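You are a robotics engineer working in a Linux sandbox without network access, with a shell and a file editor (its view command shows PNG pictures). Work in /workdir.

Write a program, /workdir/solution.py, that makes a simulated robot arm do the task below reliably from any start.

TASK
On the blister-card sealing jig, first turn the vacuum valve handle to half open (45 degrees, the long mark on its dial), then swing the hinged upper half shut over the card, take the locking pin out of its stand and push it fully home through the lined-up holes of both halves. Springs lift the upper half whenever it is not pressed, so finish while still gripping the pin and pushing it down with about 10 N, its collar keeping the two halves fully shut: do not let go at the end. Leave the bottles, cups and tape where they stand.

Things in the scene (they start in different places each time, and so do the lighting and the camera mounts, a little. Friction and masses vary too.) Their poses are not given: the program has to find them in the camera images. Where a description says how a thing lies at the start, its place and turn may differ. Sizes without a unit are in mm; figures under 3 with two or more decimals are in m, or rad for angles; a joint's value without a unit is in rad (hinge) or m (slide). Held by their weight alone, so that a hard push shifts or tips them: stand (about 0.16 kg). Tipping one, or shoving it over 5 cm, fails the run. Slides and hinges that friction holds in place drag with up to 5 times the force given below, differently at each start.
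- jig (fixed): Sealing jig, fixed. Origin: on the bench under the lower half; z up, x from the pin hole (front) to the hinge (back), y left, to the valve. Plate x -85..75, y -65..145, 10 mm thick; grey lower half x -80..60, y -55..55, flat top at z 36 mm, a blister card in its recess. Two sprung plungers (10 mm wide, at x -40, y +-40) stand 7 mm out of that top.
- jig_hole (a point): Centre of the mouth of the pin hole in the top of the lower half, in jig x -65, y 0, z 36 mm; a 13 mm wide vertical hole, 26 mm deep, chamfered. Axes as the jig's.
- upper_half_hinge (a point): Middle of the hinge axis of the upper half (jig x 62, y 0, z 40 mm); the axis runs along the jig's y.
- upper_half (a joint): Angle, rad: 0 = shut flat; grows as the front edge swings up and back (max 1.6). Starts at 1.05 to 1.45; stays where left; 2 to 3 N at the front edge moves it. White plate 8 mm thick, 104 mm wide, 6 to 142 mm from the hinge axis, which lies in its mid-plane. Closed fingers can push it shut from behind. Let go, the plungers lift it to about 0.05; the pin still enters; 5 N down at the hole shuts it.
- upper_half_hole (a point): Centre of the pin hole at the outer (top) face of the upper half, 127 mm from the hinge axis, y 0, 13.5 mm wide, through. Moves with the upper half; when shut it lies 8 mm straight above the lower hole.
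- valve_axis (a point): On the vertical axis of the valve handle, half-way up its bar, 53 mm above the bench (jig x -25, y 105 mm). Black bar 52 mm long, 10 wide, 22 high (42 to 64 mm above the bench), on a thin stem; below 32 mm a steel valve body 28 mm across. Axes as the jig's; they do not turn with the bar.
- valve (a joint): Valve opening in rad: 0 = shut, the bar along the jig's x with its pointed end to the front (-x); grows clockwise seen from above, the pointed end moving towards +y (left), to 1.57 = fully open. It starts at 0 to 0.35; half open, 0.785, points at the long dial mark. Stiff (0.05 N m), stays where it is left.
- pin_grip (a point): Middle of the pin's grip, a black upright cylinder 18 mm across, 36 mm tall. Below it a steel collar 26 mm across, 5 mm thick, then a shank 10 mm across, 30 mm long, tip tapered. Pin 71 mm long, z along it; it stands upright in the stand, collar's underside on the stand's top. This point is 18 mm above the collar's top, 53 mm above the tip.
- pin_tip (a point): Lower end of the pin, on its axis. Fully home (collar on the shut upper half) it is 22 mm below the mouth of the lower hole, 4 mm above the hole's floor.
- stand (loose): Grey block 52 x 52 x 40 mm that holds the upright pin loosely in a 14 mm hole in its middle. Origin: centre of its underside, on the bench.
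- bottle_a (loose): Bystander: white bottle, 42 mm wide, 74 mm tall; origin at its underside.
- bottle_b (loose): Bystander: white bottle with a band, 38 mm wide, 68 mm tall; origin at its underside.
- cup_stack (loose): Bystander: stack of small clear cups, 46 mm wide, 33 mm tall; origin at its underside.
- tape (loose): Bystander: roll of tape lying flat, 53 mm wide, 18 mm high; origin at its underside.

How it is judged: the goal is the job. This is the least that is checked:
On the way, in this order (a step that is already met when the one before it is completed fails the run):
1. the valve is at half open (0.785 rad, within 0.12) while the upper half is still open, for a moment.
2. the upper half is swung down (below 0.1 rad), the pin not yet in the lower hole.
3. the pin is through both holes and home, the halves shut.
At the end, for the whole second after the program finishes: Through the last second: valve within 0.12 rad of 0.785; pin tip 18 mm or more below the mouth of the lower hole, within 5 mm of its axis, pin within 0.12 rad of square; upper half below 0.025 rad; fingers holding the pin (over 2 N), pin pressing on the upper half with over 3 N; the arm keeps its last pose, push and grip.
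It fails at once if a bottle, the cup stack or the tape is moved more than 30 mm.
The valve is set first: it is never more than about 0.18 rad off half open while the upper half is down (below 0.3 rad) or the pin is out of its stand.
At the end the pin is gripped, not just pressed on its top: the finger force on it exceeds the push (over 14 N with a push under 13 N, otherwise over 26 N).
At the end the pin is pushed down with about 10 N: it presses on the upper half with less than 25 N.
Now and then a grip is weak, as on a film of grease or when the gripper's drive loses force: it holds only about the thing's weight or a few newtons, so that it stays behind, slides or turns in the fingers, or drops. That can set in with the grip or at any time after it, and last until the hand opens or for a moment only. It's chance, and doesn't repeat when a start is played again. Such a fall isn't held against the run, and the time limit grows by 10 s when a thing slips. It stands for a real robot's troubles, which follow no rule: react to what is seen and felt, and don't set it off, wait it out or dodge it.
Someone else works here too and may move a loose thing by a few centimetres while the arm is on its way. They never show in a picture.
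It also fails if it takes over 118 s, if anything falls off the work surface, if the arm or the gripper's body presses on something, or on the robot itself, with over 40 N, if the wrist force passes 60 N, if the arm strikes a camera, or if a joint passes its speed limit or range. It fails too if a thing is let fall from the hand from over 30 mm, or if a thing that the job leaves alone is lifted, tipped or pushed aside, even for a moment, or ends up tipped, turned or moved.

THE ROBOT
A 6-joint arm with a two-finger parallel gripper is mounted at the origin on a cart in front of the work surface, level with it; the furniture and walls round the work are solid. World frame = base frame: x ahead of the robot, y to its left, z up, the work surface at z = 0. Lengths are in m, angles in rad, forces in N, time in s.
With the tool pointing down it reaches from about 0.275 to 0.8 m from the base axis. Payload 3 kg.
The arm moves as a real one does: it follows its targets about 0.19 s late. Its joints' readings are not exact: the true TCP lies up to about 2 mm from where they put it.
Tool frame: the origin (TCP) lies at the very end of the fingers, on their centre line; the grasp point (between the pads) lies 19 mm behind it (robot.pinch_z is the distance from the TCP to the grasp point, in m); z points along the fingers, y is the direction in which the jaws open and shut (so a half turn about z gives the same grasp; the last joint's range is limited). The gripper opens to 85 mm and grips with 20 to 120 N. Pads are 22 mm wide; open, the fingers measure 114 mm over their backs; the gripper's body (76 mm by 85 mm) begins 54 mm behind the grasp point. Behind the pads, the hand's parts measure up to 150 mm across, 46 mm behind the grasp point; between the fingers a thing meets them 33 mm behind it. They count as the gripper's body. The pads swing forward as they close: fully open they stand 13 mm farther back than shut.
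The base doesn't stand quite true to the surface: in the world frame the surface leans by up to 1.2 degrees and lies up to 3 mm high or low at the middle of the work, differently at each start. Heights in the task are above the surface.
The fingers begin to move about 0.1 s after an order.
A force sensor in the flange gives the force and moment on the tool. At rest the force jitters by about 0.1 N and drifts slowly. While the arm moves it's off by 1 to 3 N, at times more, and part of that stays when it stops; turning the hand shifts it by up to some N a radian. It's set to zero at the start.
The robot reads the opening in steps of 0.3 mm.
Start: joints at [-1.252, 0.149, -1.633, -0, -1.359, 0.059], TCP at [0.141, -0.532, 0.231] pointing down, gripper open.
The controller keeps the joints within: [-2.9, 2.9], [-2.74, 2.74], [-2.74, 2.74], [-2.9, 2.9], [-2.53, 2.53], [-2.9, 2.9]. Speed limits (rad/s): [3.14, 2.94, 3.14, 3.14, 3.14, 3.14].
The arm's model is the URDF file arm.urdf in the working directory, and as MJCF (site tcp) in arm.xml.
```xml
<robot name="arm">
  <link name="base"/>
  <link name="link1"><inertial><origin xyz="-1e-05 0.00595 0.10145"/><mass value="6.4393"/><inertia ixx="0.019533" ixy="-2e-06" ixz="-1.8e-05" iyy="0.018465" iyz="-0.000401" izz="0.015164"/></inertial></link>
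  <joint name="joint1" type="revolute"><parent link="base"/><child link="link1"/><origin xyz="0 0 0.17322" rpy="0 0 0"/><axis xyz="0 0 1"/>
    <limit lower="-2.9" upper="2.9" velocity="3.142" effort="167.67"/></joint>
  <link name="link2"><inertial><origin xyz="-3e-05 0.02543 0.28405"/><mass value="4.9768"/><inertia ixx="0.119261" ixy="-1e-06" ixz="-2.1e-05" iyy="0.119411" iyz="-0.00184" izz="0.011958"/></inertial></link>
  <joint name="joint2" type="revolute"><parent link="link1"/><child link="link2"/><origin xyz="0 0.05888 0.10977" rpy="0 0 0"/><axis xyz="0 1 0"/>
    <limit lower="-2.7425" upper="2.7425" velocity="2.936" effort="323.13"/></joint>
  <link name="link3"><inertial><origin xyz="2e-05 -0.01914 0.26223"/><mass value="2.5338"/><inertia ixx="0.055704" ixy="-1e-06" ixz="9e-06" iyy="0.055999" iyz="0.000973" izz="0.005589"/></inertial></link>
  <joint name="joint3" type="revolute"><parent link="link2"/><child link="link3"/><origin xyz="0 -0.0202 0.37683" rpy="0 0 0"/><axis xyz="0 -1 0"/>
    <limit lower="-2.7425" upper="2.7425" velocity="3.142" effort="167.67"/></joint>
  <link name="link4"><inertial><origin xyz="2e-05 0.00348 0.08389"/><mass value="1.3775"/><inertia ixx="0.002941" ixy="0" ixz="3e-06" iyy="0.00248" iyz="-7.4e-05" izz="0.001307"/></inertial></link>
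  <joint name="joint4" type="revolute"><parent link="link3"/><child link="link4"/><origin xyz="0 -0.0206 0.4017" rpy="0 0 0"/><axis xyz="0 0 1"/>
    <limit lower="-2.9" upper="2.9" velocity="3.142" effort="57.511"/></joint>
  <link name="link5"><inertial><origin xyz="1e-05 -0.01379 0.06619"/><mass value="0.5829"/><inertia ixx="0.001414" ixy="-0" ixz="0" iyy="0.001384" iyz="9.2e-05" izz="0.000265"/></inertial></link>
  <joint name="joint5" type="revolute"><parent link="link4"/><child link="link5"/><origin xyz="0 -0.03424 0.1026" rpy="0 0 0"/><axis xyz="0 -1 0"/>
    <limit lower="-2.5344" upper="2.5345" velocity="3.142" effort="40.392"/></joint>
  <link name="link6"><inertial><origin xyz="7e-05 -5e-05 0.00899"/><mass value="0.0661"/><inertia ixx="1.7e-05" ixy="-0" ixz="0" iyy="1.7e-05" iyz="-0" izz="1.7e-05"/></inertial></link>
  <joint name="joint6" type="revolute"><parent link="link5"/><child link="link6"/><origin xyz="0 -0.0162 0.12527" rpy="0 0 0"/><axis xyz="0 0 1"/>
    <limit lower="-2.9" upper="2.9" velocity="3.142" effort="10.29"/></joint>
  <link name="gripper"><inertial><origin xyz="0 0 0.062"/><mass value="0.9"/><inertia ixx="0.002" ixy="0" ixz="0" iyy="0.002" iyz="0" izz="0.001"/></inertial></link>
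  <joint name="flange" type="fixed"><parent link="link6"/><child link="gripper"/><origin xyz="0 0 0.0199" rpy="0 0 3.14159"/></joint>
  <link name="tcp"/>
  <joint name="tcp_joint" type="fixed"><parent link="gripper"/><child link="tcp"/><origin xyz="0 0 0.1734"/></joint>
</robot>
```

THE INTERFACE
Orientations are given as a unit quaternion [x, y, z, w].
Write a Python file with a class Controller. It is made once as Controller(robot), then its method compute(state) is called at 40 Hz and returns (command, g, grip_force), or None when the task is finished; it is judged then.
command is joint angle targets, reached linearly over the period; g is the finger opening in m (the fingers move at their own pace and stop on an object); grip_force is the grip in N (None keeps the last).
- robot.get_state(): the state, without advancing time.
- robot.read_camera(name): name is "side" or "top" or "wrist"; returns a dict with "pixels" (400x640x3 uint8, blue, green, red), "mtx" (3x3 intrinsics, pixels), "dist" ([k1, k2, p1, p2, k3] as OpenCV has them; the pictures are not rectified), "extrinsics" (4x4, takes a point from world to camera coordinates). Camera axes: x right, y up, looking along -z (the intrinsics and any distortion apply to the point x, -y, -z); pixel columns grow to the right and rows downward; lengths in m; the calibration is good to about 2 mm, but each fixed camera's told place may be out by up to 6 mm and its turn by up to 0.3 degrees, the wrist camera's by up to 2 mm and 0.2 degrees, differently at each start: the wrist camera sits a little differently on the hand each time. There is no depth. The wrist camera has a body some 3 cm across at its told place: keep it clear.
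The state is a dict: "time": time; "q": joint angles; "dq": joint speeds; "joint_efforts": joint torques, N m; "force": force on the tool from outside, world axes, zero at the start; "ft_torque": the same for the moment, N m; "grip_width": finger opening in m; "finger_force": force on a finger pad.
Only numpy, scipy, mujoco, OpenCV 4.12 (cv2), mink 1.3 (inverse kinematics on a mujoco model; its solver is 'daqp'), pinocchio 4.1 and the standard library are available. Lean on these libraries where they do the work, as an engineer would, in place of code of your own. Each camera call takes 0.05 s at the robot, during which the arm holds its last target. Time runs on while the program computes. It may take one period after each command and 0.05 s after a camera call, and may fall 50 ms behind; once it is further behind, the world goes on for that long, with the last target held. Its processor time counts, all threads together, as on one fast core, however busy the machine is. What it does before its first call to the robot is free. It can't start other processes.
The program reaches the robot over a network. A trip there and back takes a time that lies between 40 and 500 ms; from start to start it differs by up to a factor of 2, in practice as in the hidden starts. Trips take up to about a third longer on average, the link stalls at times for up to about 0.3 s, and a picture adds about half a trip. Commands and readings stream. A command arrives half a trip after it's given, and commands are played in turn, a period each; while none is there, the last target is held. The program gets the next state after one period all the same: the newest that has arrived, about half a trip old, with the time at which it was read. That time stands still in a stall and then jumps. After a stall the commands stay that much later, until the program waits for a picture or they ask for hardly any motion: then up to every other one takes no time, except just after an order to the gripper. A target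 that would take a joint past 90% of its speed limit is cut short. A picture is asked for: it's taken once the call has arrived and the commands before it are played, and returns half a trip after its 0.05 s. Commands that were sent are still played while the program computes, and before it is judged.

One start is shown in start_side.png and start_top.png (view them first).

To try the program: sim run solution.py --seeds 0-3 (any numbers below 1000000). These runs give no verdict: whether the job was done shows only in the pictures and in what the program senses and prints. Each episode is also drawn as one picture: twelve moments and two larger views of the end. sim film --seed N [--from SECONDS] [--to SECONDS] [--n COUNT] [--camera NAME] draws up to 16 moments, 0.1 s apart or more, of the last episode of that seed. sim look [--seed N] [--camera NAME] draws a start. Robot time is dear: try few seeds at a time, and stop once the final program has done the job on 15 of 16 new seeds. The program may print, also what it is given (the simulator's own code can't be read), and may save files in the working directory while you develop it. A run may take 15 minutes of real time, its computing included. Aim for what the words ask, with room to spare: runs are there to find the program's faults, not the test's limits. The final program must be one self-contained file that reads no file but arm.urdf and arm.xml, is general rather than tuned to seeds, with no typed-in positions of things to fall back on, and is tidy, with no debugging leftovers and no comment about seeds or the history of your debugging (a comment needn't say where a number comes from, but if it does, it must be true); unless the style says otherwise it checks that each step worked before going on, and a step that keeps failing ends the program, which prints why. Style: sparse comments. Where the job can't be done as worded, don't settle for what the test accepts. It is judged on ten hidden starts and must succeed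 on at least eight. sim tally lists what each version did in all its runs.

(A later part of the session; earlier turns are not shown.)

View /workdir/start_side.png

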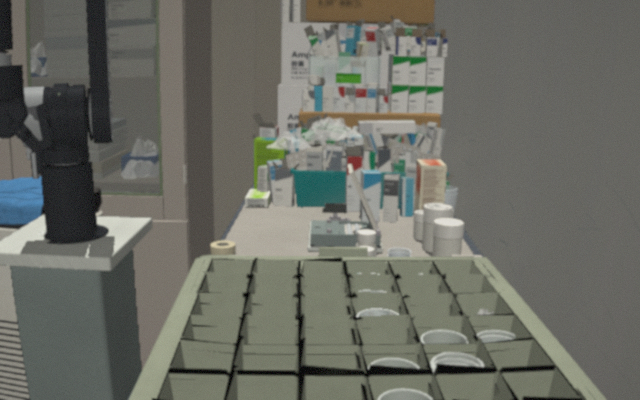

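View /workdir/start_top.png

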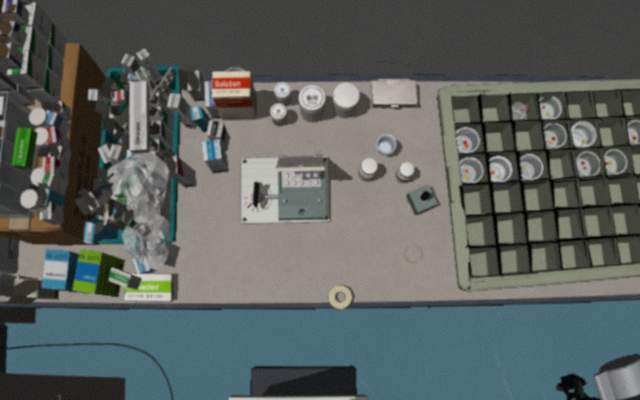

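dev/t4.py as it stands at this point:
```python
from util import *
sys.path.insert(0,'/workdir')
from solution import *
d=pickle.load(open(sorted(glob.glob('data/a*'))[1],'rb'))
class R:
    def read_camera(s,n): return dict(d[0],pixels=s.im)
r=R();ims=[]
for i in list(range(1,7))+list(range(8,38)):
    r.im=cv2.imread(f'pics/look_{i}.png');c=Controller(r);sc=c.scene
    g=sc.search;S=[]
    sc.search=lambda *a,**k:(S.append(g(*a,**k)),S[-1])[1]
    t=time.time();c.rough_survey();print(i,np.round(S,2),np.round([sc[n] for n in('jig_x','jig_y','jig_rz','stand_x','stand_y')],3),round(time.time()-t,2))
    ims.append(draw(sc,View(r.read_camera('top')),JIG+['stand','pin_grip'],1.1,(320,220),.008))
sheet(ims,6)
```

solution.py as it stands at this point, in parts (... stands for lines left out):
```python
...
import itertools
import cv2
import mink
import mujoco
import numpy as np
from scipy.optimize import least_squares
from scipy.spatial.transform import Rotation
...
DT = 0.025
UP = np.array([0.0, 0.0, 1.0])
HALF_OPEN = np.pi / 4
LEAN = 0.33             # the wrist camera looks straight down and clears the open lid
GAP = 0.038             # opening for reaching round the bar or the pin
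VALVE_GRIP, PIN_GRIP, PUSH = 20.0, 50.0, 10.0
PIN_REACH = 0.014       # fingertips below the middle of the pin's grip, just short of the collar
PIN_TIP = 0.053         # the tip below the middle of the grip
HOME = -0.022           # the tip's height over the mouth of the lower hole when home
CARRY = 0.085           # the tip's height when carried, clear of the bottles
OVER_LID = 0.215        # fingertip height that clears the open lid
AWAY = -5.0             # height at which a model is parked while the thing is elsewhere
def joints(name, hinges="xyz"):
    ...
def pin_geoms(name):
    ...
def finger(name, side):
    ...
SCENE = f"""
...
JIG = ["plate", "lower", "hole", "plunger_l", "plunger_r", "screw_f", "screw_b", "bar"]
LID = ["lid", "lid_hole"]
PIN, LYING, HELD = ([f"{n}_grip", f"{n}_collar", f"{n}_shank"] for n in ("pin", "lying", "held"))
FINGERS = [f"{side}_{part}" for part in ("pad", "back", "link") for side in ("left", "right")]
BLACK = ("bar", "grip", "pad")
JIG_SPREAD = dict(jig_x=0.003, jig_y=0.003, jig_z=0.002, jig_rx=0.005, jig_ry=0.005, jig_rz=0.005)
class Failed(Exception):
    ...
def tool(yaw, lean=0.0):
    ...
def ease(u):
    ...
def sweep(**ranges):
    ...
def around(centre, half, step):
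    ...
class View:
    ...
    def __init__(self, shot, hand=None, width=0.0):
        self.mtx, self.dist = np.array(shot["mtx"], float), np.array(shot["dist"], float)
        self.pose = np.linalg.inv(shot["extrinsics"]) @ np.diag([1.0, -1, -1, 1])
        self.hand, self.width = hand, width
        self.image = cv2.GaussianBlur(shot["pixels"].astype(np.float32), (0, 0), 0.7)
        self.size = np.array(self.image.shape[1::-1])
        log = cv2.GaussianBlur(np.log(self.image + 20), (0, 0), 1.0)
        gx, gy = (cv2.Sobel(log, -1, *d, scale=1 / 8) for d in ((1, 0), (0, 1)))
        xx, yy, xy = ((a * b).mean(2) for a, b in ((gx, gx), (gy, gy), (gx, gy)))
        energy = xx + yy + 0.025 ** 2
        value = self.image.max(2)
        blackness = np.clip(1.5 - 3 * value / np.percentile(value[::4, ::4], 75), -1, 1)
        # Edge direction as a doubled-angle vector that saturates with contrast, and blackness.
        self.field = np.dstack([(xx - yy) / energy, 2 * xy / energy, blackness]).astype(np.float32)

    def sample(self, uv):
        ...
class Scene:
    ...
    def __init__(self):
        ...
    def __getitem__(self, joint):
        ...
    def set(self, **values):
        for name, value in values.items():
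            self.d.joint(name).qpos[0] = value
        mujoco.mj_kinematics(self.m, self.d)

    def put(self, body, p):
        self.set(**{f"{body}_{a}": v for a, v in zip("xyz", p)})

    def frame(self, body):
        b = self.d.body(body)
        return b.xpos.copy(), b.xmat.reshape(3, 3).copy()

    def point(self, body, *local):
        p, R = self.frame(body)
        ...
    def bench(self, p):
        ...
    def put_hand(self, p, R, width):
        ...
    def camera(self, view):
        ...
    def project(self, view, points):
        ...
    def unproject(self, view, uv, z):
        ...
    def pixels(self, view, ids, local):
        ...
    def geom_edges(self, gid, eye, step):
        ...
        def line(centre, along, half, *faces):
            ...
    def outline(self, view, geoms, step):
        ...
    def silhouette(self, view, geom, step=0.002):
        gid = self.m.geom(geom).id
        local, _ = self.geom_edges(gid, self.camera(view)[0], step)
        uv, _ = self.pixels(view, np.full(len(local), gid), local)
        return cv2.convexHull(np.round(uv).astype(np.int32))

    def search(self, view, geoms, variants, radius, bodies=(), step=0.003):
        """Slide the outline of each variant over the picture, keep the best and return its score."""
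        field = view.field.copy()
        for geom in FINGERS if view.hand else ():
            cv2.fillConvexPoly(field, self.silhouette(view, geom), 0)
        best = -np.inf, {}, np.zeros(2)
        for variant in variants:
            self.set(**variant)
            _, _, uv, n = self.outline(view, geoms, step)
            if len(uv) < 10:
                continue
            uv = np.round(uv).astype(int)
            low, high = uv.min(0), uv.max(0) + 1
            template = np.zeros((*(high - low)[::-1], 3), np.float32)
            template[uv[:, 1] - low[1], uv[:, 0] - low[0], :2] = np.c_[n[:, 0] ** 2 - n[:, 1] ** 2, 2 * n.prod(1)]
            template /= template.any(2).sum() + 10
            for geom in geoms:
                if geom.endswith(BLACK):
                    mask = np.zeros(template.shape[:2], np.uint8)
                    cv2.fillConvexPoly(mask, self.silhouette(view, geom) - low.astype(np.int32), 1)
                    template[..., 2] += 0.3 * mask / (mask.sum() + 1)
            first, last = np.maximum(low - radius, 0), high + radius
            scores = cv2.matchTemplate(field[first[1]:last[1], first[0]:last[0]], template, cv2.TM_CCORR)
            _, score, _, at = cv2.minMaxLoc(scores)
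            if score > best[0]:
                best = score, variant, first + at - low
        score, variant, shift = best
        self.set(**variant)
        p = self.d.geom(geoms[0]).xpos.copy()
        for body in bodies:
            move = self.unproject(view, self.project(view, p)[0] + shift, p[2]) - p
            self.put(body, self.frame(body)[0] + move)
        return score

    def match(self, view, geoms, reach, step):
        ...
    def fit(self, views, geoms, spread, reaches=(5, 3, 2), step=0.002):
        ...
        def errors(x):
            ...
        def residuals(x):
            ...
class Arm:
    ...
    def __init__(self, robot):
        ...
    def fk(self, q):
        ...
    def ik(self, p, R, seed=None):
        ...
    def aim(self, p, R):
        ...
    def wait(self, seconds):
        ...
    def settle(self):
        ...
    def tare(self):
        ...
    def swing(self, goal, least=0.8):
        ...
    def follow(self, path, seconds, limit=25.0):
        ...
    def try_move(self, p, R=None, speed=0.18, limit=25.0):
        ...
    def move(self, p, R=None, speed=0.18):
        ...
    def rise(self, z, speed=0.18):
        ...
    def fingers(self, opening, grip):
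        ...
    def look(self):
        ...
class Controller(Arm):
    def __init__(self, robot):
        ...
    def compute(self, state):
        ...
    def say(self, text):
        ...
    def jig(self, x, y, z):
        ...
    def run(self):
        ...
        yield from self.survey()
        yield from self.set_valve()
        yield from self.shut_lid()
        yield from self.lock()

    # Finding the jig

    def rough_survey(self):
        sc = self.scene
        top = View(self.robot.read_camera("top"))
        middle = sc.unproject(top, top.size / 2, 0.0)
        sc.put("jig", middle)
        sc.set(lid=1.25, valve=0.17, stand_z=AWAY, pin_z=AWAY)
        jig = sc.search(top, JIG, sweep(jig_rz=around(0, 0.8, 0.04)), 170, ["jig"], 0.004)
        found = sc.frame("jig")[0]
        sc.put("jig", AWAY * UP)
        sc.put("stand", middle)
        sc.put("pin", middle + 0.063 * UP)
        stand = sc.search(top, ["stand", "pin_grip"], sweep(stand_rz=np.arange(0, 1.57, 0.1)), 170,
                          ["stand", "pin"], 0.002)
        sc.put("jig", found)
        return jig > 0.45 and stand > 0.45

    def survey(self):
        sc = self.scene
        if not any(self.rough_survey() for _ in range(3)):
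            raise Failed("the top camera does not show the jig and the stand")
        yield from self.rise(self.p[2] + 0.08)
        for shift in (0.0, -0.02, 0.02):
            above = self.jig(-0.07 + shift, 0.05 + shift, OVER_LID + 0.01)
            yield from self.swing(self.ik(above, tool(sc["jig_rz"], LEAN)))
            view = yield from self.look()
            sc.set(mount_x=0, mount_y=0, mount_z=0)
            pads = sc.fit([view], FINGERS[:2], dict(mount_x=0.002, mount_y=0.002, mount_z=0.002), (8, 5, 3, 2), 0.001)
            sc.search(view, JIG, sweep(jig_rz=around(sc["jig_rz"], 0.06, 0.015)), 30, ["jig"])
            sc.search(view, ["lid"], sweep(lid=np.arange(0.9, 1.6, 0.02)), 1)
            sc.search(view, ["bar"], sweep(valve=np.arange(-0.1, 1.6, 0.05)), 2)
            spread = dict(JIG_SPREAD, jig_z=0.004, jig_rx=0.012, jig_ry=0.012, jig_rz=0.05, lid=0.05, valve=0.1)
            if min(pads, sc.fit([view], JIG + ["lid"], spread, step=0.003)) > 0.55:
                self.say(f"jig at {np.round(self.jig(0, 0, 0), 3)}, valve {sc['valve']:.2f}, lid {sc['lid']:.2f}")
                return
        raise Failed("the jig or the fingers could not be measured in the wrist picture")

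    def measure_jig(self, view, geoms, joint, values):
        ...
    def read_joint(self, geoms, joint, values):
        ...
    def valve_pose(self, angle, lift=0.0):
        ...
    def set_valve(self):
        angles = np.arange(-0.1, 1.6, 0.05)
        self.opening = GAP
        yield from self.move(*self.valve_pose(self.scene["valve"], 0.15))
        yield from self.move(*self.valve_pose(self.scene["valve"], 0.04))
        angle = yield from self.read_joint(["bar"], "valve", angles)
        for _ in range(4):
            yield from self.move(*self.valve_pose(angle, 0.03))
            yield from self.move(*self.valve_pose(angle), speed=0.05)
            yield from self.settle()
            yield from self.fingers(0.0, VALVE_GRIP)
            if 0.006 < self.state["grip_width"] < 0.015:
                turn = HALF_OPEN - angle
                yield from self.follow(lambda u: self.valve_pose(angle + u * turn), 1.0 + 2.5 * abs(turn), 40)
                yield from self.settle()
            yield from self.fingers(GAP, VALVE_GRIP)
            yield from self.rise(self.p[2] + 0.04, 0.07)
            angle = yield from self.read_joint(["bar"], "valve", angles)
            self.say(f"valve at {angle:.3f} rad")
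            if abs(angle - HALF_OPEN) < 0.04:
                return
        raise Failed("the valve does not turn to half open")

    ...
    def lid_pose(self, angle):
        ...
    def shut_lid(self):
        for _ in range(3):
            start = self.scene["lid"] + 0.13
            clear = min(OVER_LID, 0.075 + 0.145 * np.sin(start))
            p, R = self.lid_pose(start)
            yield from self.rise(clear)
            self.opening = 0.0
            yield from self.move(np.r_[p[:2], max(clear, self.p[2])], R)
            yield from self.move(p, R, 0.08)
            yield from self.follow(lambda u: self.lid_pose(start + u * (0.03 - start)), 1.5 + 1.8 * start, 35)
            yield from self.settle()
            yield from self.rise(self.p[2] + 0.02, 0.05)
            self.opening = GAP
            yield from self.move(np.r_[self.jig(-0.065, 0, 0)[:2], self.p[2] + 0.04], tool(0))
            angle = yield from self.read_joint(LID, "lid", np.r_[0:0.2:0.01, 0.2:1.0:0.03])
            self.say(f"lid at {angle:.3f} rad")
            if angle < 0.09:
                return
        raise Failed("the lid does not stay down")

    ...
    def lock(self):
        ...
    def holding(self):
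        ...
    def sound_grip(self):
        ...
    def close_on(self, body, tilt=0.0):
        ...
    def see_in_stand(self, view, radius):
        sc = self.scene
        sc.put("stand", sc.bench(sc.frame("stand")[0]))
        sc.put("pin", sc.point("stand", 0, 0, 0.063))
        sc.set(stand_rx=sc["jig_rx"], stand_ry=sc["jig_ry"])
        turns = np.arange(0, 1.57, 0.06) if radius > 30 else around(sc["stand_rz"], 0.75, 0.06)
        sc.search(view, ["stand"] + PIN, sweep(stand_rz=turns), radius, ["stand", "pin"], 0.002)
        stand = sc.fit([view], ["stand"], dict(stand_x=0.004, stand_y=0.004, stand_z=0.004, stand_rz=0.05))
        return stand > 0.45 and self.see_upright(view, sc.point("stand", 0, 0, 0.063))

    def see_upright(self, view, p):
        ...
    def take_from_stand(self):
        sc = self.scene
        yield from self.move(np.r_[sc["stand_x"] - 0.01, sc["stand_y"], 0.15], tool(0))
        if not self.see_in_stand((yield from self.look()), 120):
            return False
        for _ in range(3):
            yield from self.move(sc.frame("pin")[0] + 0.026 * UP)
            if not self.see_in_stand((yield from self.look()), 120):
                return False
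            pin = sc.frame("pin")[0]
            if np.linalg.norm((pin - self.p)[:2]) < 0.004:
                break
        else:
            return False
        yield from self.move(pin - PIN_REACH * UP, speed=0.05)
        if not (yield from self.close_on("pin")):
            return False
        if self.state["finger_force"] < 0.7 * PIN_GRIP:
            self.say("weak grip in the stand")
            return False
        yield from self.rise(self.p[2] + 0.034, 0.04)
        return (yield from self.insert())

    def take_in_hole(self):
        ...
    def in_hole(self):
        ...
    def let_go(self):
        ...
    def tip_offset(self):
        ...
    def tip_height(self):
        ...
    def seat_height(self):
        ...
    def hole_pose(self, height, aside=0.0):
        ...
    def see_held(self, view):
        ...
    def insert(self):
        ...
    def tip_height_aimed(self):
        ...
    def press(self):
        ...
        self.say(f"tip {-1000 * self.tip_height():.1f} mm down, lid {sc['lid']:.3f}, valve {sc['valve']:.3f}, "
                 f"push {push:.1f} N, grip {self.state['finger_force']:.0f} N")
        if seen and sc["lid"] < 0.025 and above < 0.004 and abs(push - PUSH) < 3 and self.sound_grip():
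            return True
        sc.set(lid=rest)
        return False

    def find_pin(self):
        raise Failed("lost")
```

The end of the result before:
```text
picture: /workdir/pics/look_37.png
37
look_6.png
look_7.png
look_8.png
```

```bash
cd /workdir; python dev/t4.py
```

View /workdir/m.png

```text
1 [0.68 0.73] [ 0.577 -0.025 -0.32   0.542 -0.238] 0.88
2 [0.64 0.73] [ 0.615  0.046  0.28   0.537 -0.266] 0.91
3 [0.62 0.6 ] [ 0.522  0.04  -0.24   0.498 -0.189] 0.91
4 [0.47 0.56] [ 0.663 -0.043  0.12   0.229  0.054] 0.96
5 [0.62 0.66] [ 0.574  0.065 -0.2    0.512 -0.219] 0.98
6 [0.54 0.64] [ 0.588  0.079 -0.08   0.47  -0.218] 0.93
8 [0.45 0.49] [ 0.577  0.055 -0.12   0.558 -0.18 ] 0.97
9 [0.69 0.66] [ 0.646  0.04  -0.12   0.554 -0.231] 1.0
10 [0.64 0.68] [ 0.534  0.04   0.28   0.556 -0.271] 0.98
11 [0.53 0.61] [ 0.666 -0.06   0.08   0.589 -0.263] 1.03
12 [0.61 0.51] [ 0.546  0.022 -0.2    0.468 -0.244] 1.0
13 [0.61 0.51] [ 0.506 -0.035 -0.32   0.433 -0.266] 1.01
14 [0.53 0.54] [ 0.503  0.033 -0.24   0.845  0.139] 0.99
15 [0.51 0.48] [ 0.615  0.077 -0.12   0.489 -0.184] 1.01
16 [0.66 0.76] [ 0.644 -0.036  0.24   0.575 -0.288] 1.0
17 [0.46 0.59] [ 0.591  0.074 -0.36   0.507 -0.242] 1.01
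18 [0.56 0.62] [ 0.625  0.004 -0.08   0.575 -0.29 ] 1.02
19 [0.64 0.53] [ 0.543  0.064 -0.08   0.431 -0.19 ] 0.99
20 [0.54 0.74] [ 0.651 -0.036 -0.32   0.63  -0.306] 0.99
21 [0.61 0.65] [ 0.546  0.003 -0.28   0.477 -0.274] 1.02
22 [0.57 0.47] [0.515 0.084 0.    0.395 0.284] 1.12
23 [0.49 0.62] [ 0.579  0.077 -0.28   0.505 -0.152] 1.02
24 [0.5  0.54] [ 0.586 -0.088  0.08   0.528 -0.287] 1.0
25 [0.56 0.59] [ 0.598  0.086 -0.28   0.533 -0.159] 1.02
26 [0.51 0.6 ] [ 0.646 -0.041  0.     0.606 -0.294] 1.02
27 [0.42 0.41] [ 0.644 -0.024 -0.08   0.551 -0.269] 1.01
28 [0.58 0.68] [ 0.499  0.072  0.08   0.461 -0.163] 0.98
29 [0.57 0.74] [ 0.584  0.091 -0.12   0.544 -0.129] 0.96
30 [0.61 0.59] [ 0.584  0.107 -0.2    0.479 -0.216] 0.96
31 [0.69 0.73] [ 0.536  0.087 -0.16   0.465 -0.214] 0.98
32 [0.56 0.58] [ 0.522 -0.014  0.04   0.507 -0.237] 0.96
33 [0.55 0.57] [ 0.534 -0.011  0.04   0.811  0.017] 1.0
34 [0.51 0.69] [ 0.637 -0.02  -0.08   0.618 -0.252] 0.96
35 [0.55 0.64] [ 0.591 -0.037 -0.24   0.516 -0.307] 1.02
36 [0.52 0.48] [ 0.525  0.045  0.12   0.505 -0.23 ] 1.02
37 [0.54 0.54] [ 0.553  0.003  0.24   0.467 -0.297] 0.99
```

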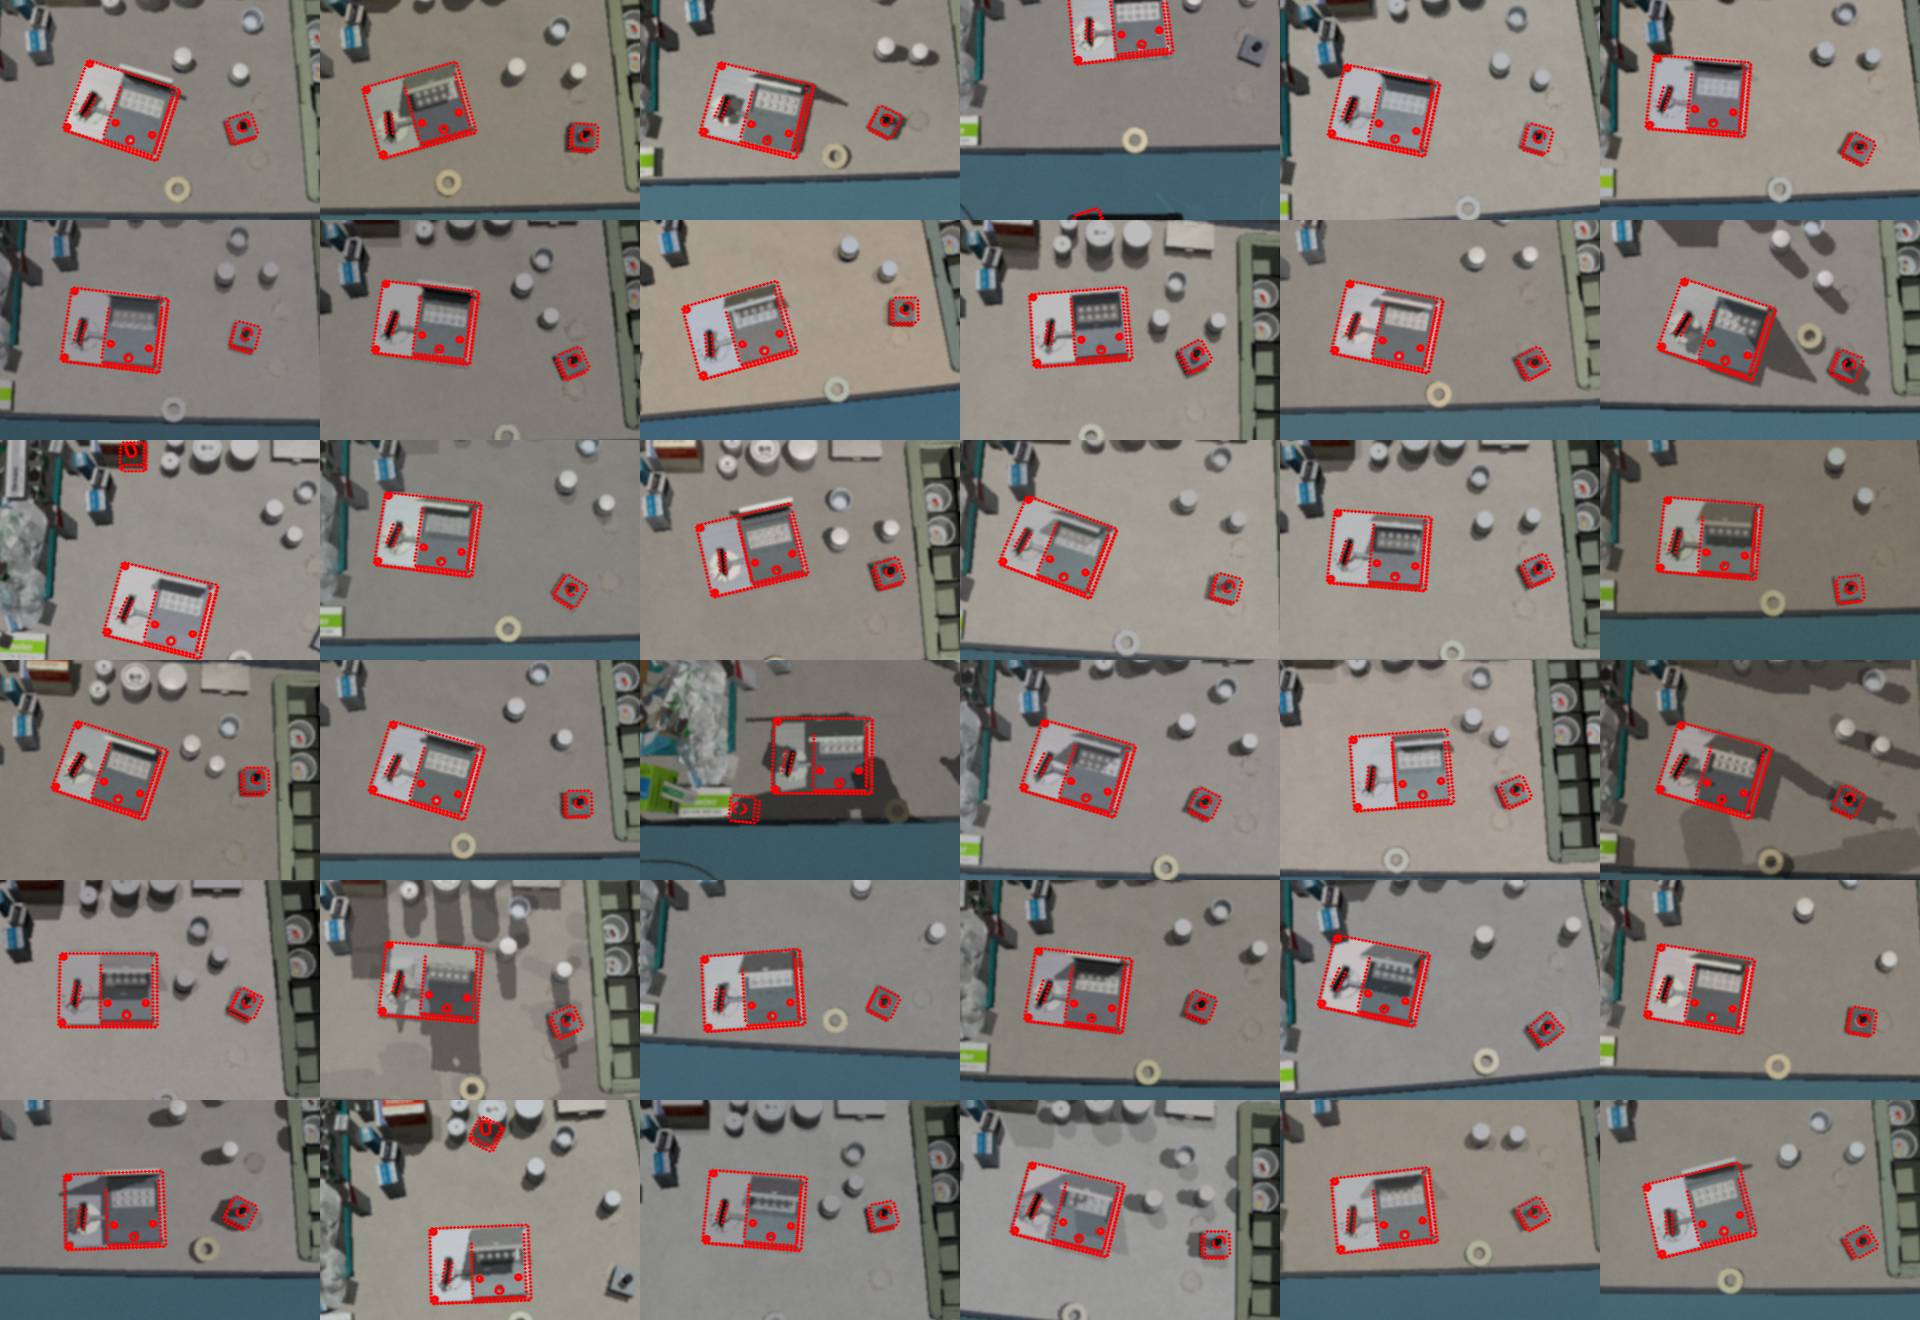

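```bash
cd /workdir; python - <<'E'
s=open('solution.py').read()
def rep(a,b):
    global s
    assert s.count(a)==1,(s.count(a),a)
    s=s.replace(a,b)
rep('''        value = self.image.max(2)
        blackness = np.clip(1.5 - 3 * value / np.percentile(value[::4, ::4], 75), -1, 1)
        # Edge direction as a doubled-angle vector that saturates with contrast, and blackness.
        self.field = np.dstack([(xx - yy) / energy, 2 * xy / energy, blackness]).astype(np.float32)
''','''        darkness = -np.log(self.image.max(2) + 15)
        darkness -= np.median(darkness[::4, ::4])
        # The edge direction is a doubled-angle vector that saturates with contrast.
        self.field = np.dstack([(xx - yy) / energy, 2 * xy / energy, darkness]).astype(np.float32)
''')
rep('low, high = uv.min(0), uv.max(0) + 1','low, high = uv.min(0) - 4, uv.max(0) + 5')
rep('''                    template[..., 2] += 0.3 * mask / (mask.sum() + 1)
''','''                    rim = cv2.dilate(mask, None, iterations=4) - cv2.dilate(mask, None)
                    template[..., 2] += 0.4 * (mask / (mask.sum() + 1) - rim / (rim.sum() + 1))
''')
a=s.index('    def rough_survey');b=s.index('    def survey')
s=s[:a]+'''    def rough_survey(self):
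        sc = self.scene
        top = View(self.robot.read_camera("top"))
        sc.put("jig", sc.unproject(top, top.size / 2, 0.0))
        sc.set(lid=1.25, valve=0.17)
        sc.search(top, JIG, sweep(jig_rz=around(0, 0.8, 0.05)), 170, ["jig"], 0.004)
        jig = sc.search(top, JIG, sweep(jig_rz=around(sc["jig_rz"], 0.06, 0.02)), 8, ["jig"], 0.004)
        stands = []
        for spot in itertools.product(around(0.54, 0.18, 0.18), around(0, 0.36, 0.18)):
            sc.put_stand([*spot, 0])
            score = sc.search(top, ["stand", "pin_grip"], sweep(stand_rz=np.arange(0, 1.57, 0.13)), 42,
                              ["stand", "pin"], 0.002)
            p = sc.frame("stand")[0]
            if 0.275 < np.hypot(*p[:2]) < 0.8 and np.linalg.norm(p - self.jig(0, 0.04, 0)) > 0.11:
                stands.append((score, *p))
        score, *p = max(stands, default=(0, 0, 0, 0))
        sc.put_stand(p)
        self.cands = sorted(stands)[::-1]
        return jig > 0.35 and score > 0.4

'''+s[b:]
rep('''    def frame(self, body):''','''    def put_stand(self, p):
        self.put("stand", p)
        self.put("pin", self.point("stand", 0, 0, 0.063))

    def frame(self, body):''')
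rep('''        sc.put("stand", sc.bench(sc.frame("stand")[0]))
        sc.put("pin", sc.point("stand", 0, 0, 0.063))
        sc.set(stand_rx=sc["jig_rx"], stand_ry=sc["jig_ry"])
''','''        sc.set(stand_rx=sc["jig_rx"], stand_ry=sc["jig_ry"])
        sc.put_stand(sc.bench(sc.frame("stand")[0]))
''')
open('solution.py','w').write(s)
t=open('dev/t4.py').read()
t=t.replace("np.round(S,2)","round(S[1],2),round(c.cands[0][0],2),round(max(k[0] for k in c.cands if np.hypot(k[1]-c.cands[0][1],k[2]-c.cands[0][2])>.03),2)")
open('dev/t4.py','w').write(t)
E
python dev/t4.py
```

```text
1 1.02 0.97 0.57 [ 0.579 -0.025 -0.3    0.538 -0.236] 1.41
2 0.99 0.94 0.59 [ 0.615  0.044  0.3    0.538 -0.261] 1.42
3 0.89 0.85 0.63 [ 0.527  0.035 -0.21   0.5   -0.186] 1.41
4 0.88 0.9 0.67 [ 0.656 -0.045  0.06   0.59  -0.284] 1.38
5 0.92 0.94 0.63 [ 0.576  0.062 -0.16   0.512 -0.217] 1.39
6 0.9 0.93 0.68 [ 0.586  0.077 -0.1    0.473 -0.218] 1.37
8 0.75 0.78 0.65 [ 0.581  0.055 -0.1    0.561 -0.176] 1.35
9 1.02 0.95 0.65 [ 0.644  0.04  -0.13   0.552 -0.229] 1.33
10 0.98 0.96 0.63 [ 0.534  0.038  0.27   0.557 -0.264] 1.24
11 0.9 0.88 0.67 [ 0.661 -0.06   0.07   0.585 -0.26 ] 1.23
12 0.98 0.8 0.6 [ 0.548  0.022 -0.18   0.466 -0.241] 1.22
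13 0.86 0.86 0.67 [ 0.51  -0.035 -0.28   0.439 -0.261] 1.29
14 0.84 0.81 0.65 [ 0.506  0.03  -0.21   0.443 -0.274] 1.35
15 0.92 0.75 0.65 [ 0.615  0.075 -0.13   0.491 -0.182] 1.34
16 1.02 0.97 0.59 [ 0.644 -0.039  0.23   0.575 -0.281] 1.36
17 0.82 0.84 0.61 [ 0.591  0.074 -0.35   0.507 -0.24 ] 1.33
18 0.91 0.92 0.66 [ 0.625  0.004 -0.08   0.573 -0.283] 1.36
19 0.96 0.79 0.6 [ 0.546  0.062 -0.06   0.437 -0.186] 1.35
20 0.93 0.98 0.63 [ 0.654 -0.036 -0.3    0.63  -0.299] 1.4
21 0.95 0.92 0.59 [ 0.548  0.001 -0.25   0.477 -0.269] 1.38
22 0.87 0.65 0.48 [ 0.517  0.08   0.02   0.47  -0.211] 1.39
23 0.79 0.86 0.58 [ 0.581  0.072 -0.26   0.507 -0.15 ] 1.42
24 0.85 0.93 0.64 [ 0.584 -0.088  0.08   0.526 -0.28 ] 1.41
25 0.91 0.78 0.75 [ 0.6    0.084 -0.25   0.535 -0.157] 1.35
26 0.81 0.92 0.71 [ 0.651 -0.041  0.02   0.611 -0.285] 1.33
27 0.74 0.84 0.72 [ 0.644 -0.024 -0.08   0.412 -0.072] 1.36
28 0.93 0.88 0.61 [ 0.501  0.07   0.09   0.464 -0.161] 1.33
29 0.89 0.93 0.61 [ 0.584  0.088 -0.11   0.545 -0.127] 1.35
30 0.95 0.87 0.6 [ 0.584  0.103 -0.2    0.477 -0.211] 1.32
31 1.09 0.89 0.62 [ 0.536  0.085 -0.15   0.464 -0.206] 1.28
32 0.81 0.81 0.55 [ 0.529 -0.014  0.07   0.507 -0.237] 1.31
33 0.86 0.8 0.6 [ 0.536 -0.011  0.07   0.487 -0.272] 1.36
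34 0.85 0.98 0.67 [ 0.634 -0.022 -0.1    0.618 -0.247] 1.35
35 0.82 1.01 0.55 [ 0.596 -0.036 -0.23   0.517 -0.301] 1.34
36 0.88 0.75 0.58 [ 0.527  0.042  0.12   0.505 -0.226] 1.35
37 0.84 0.92 0.56 [ 0.555  0.001  0.25   0.466 -0.29 ] 1.31
```

```bash
cd /workdir; python - <<'E'
s=open('solution.py').read()
s=s.replace('''                if geom.endswith(BLACK):
                    mask''','''                if geom.endswith(BLACK) or geom == "stand":
                    mask''')
s=s.replace('self.geom_edges(gid, self.camera(view)[0], step)','self.geom_edges(gid, self.camera(view)[0], step)')
open('solution.py','w').write(s)
E
python dev/t4.py | awk '{print $1,$2,$3,$4,$3-$4,$(NF-2),$(NF-1)}' | column -c 200; python -c "
import cv2,numpy as np
cv2.imwrite('m1.png',np.hstack([cv2.resize(cv2.imread(f'pics/look_{i}.png')[50:330,180:500],None,fx=2,fy=2,interpolation=2) for i in (22,25,27)]))"
```

View /workdir/m1.png

```text
bash: column: command not found
```

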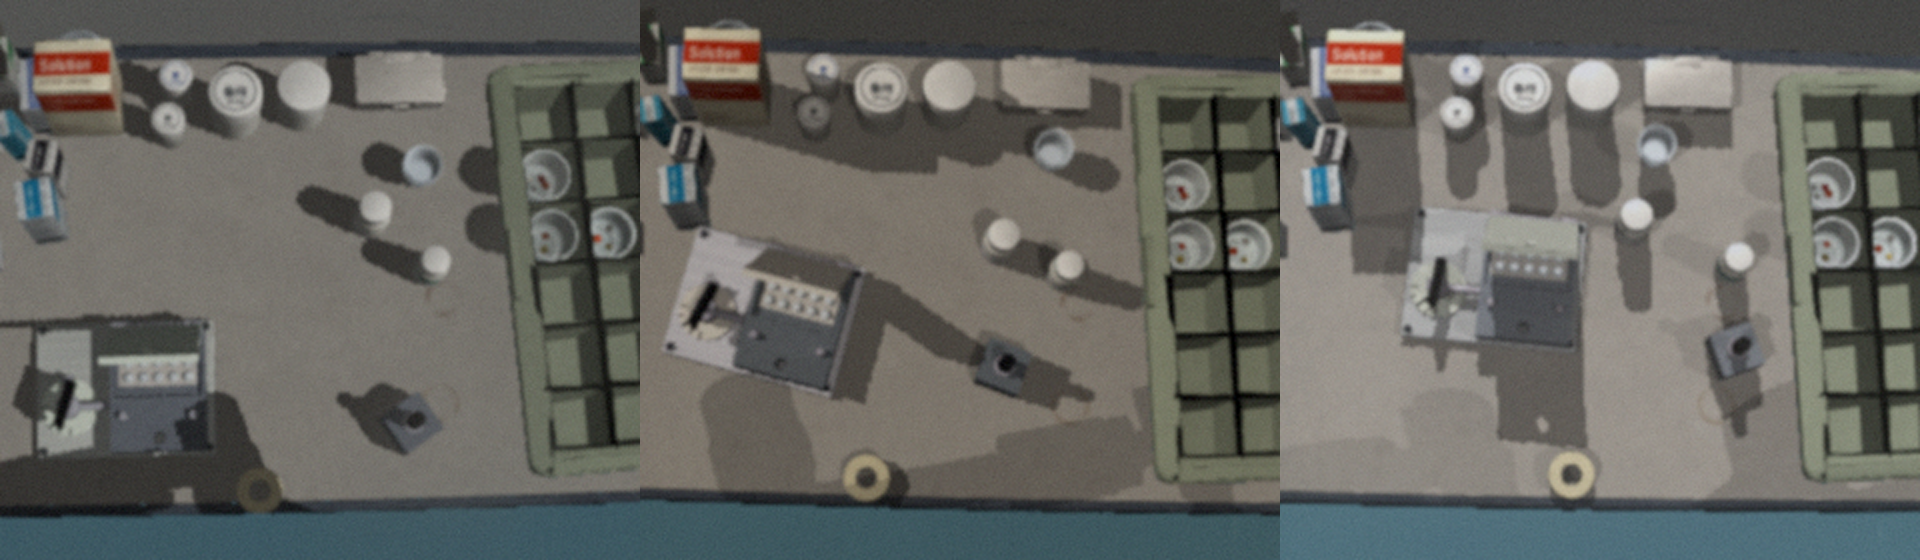

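```bash
cd /workdir; python dev/t4.py | tr -d '[]' | awk '{print $1,$2,$3,$4,$3-$4,$(NF-2),$(NF-1)}' | paste - - 
```

```text
1 1.02 1.09 0.57 0.52 0.538 -0.236	2 0.99 1.14 0.56 0.58 0.538 -0.261
3 0.89 0.96 0.67 0.29 0.5 -0.186	4 0.88 1.0 0.6 0.4 0.59 -0.284
5 0.92 1.06 0.64 0.42 0.512 -0.214	6 0.9 1.07 0.72 0.35 0.473 -0.218
8 0.75 0.87 0.66 0.21 0.561 -0.176	9 1.02 1.09 0.72 0.37 0.554 -0.227
10 0.98 1.13 0.67 0.46 0.557 -0.264	11 0.9 1.05 0.71 0.34 0.585 -0.26
12 0.98 0.93 0.53 0.4 0.466 -0.241	13 0.86 0.95 0.64 0.31 0.439 -0.261
14 0.84 0.9 0.67 0.23 0.443 -0.272	15 0.92 0.82 0.56 0.26 0.491 -0.182
16 1.02 1.15 0.56 0.59 0.575 -0.281	17 0.82 0.95 0.63 0.32 0.507 -0.24
18 0.91 1.09 0.7 0.39 0.573 -0.283	19 0.96 0.87 0.59 0.28 0.437 -0.186
20 0.93 1.14 0.65 0.49 0.63 -0.299	21 0.95 1.07 0.57 0.5 0.477 -0.269
22 0.87 0.71 0.63 0.08 0.47 -0.211	23 0.79 1.0 0.61 0.39 0.507 -0.15
24 0.85 1.06 0.64 0.42 0.526 -0.28	25 0.91 0.9 0.69 0.21 0.535 -0.157
26 0.81 1.08 0.7 0.38 0.609 -0.285	27 0.74 0.81 0.73 0.08 0.552 -0.262
28 0.93 0.99 0.6 0.39 0.464 -0.161	29 0.89 1.08 0.69 0.39 0.545 -0.127
30 0.95 1.0 0.6 0.4 0.477 -0.211	31 1.09 1.05 0.6 0.45 0.464 -0.206
32 0.81 0.93 0.64 0.29 0.507 -0.235	33 0.86 0.92 0.76 0.16 0.482 -0.265
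34 0.85 1.13 0.67 0.46 0.616 -0.247	35 0.82 1.14 0.6 0.54 0.517 -0.301
36 0.88 0.88 0.57 0.31 0.505 -0.226	37 0.84 1.04 0.59 0.45 0.466 -0.29
```

```bash
cd /workdir; python - <<'E'
s=open('solution.py').read()
def rep(a,b):
    global s
    assert s.count(a)==1,(s.count(a),a)
    s=s.replace(a,b)
a=s.index('    def find_pin')
s=s[:a]+'''    def find_pin(self):
        """Look down on the work and return the routine that takes the pin from where it is."""
        sc = self.scene
        self.say("looking for the pin")
        yield from self.fingers(GAP, PIN_GRIP)
        sc.set(held_z=AWAY)
        yield from self.rise(0.12, 0.08)
        self.opening = 0.085
        for shift in (0.0, -0.09, 0.12):
            middle = (sc.frame("stand")[0] + self.jig(-0.065, 0, 0)) / 2
            yield from self.move(middle + [shift - 0.05, 0, 0.27], tool(0, LEAN))
            view = yield from self.look()
            if self.see_in_stand(view, 90):
                return self.take_from_stand
            if self.see_upright(view, self.in_hole()):
                return self.take_in_hole
        raise Failed("the pin is nowhere to be seen")
'''
rep('''        yield from self.move(np.r_[sc["stand_x"] - 0.01, sc["stand_y"], 0.15], tool(0))
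''','''        self.opening = GAP
        yield from self.move(np.r_[sc["stand_x"] - 0.01, sc["stand_y"], 0.17], tool(0))
''')
open('solution.py','w').write(s)
E
cat solution.py dev/log.py > dev/try.py; sim run dev/try.py --seeds 2-9
```

```text
seed 2: stopped at 12.15 s: the force at the wrist passed 60 N (12.15 s, 2.22 s of it while the program computed)
  peaks (forces smoothed over 0.04 s; joint_speed as a share of its limit): {'wrist_N': 60.03, 'joint_speed': 0.46}
  printed:
      5.5 s  jig at [ 0.505  0.029 -0.002], valve 0.04, lid 1.34
seed 3: stopped at 118.01 s: out of time (118.01 s, 5.24 s of it while the program computed)
  peaks (forces smoothed over 0.04 s; joint_speed as a share of its limit): {'wrist_N': 51.06, 'joint_speed': 0.51}
  printed:
      5.4 s  jig at [ 0.634 -0.052 -0.004], valve 0.01, lid 1.36
     17.5 s  valve at 0.786 rad
     27.6 s  lid at 0.055 rad
     67.2 s  the push does not settle
     67.2 s  letting go of the pin in the hole to grip it anew
     83.9 s  tip 19.0 mm down, lid 0.025, valve 0.801, push 9.4 N, grip 50 N
     83.9 s  letting go of the pin in the hole to grip it anew
     90.6 s  the grip gave way under the push
     90.6 s  letting go of the pin in the hole to grip it anew
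     96.6 s  the grip gave way under the push
     96.6 s  letting go of the pin in the hole to grip it anew
    113.2 s  tip 19.0 mm down, lid 0.025, valve 0.796, push 8.8 N, grip 50 N
    113.2 s  letting go of the pin in the hole to grip it anew
seed 4: stopped at 128.01 s: out of time (128.01 s, 5.67 s of it while the program computed)
  peaks (forces smoothed over 0.04 s; joint_speed as a share of its limit): {'wrist_N': 31.88, 'joint_speed': 0.53}
  printed:
      5.6 s  jig at [0.592 0.04  0.002], valve 0.13, lid 1.44
     16.8 s  valve at 0.774 rad
     28.0 s  lid at 0.064 rad
     37.3 s  looking for the pin
     79.8 s  the push does not settle
     79.8 s  letting go of the pin in the hole to grip it anew
    107.9 s  the push does not settle
    107.9 s  letting go of the pin in the hole to grip it anew
seed 5: stopped at 118.01 s: out of time (118.01 s, 4.32 s of it while the program computed)
  peaks (forces smoothed over 0.04 s; joint_speed as a share of its limit): {'wrist_N': 34.5, 'joint_speed': 0.53}
  printed:
      5.8 s  jig at [ 0.582  0.063 -0.001], valve 0.27, lid 1.42
     16.8 s  valve at 0.781 rad
     27.1 s  lid at 0.059 rad
     67.6 s  the push does not settle
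     67.6 s  letting go of the pin in the hole to grip it anew
     96.2 s  the push does not settle
     96.2 s  letting go of the pin in the hole to grip it anew
seed 6: stopped at 128.01 s: out of time (128.01 s, 5.72 s of it while the program computed)
  peaks (forces smoothed over 0.04 s; joint_speed as a share of its limit): {'wrist_N': 35.89, 'joint_speed': 0.55}
  printed:
      5.3 s  jig at [ 0.552  0.037 -0.   ], valve 0.05, lid 1.41
     16.1 s  valve at 0.781 rad
     26.1 s  lid at 0.066 rad
     35.1 s  looking for the pin
     76.7 s  the push does not settle
     76.7 s  letting go of the pin in the hole to grip it anew
     82.9 s  the grip gave way under the push
     82.9 s  letting go of the pin in the hole to grip it anew
    110.7 s  the push does not settle
    110.7 s  letting go of the pin in the hole to grip it anew
seed 7: stopped at 118.01 s: out of time (118.01 s, 4.57 s of it while the program computed)
  peaks (forces smoothed over 0.04 s; joint_speed as a share of its limit): {'wrist_N': 32.66, 'joint_speed': 0.52}
  printed:
      5.5 s  jig at [ 0.614 -0.001  0.001], valve 0.21, lid 1.41
     15.9 s  valve at 0.781 rad
     25.9 s  lid at 0.055 rad
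     65.7 s  the push does not settle
     65.7 s  letting go of the pin in the hole to grip it anew
     94.1 s  the push does not settle
     94.1 s  letting go of the pin in the hole to grip it anew
seed 8: stopped at 118.01 s: out of time (118.01 s, 4.47 s of it while the program computed)
  peaks (forces smoothed over 0.04 s; joint_speed as a share of its limit): {'wrist_N': 35.7, 'joint_speed': 0.54}
  printed:
      5.5 s  jig at [ 0.537  0.024 -0.001], valve 0.21, lid 1.22
     16.3 s  valve at 0.780 rad
     26.0 s  lid at 0.073 rad
     65.4 s  the push does not settle
     65.4 s  letting go of the pin in the hole to grip it anew
     93.6 s  the push does not settle
     93.6 s  letting go of the pin in the hole to grip it anew
seed 9: stopped at 11.98 s: the force at the wrist passed 60 N (11.98 s, 2.29 s of it while the program computed)
  peaks (forces smoothed over 0.04 s; joint_speed as a share of its limit): {'wrist_N': 62.58, 'joint_speed': 0.45}
  printed:
      5.2 s  jig at [ 0.658 -0.052 -0.003], valve 0.32, lid 1.28
seed 2 drawn, picture: /workdir/pics/film_17_2.png
seed 3 drawn, picture: /workdir/pics/film_17_3.png
seed 4 drawn, picture: /workdir/pics/film_17_4.png
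seed 5 drawn, picture: /workdir/pics/film_17_5.png
seed 6 drawn, picture: /workdir/pics/film_17_6.png
seed 7 drawn, picture: /workdir/pics/film_17_7.png
seed 8 drawn, picture: /workdir/pics/film_17_8.png
seed 9 drawn, picture: /workdir/pics/film_17_9.png
8 run
```

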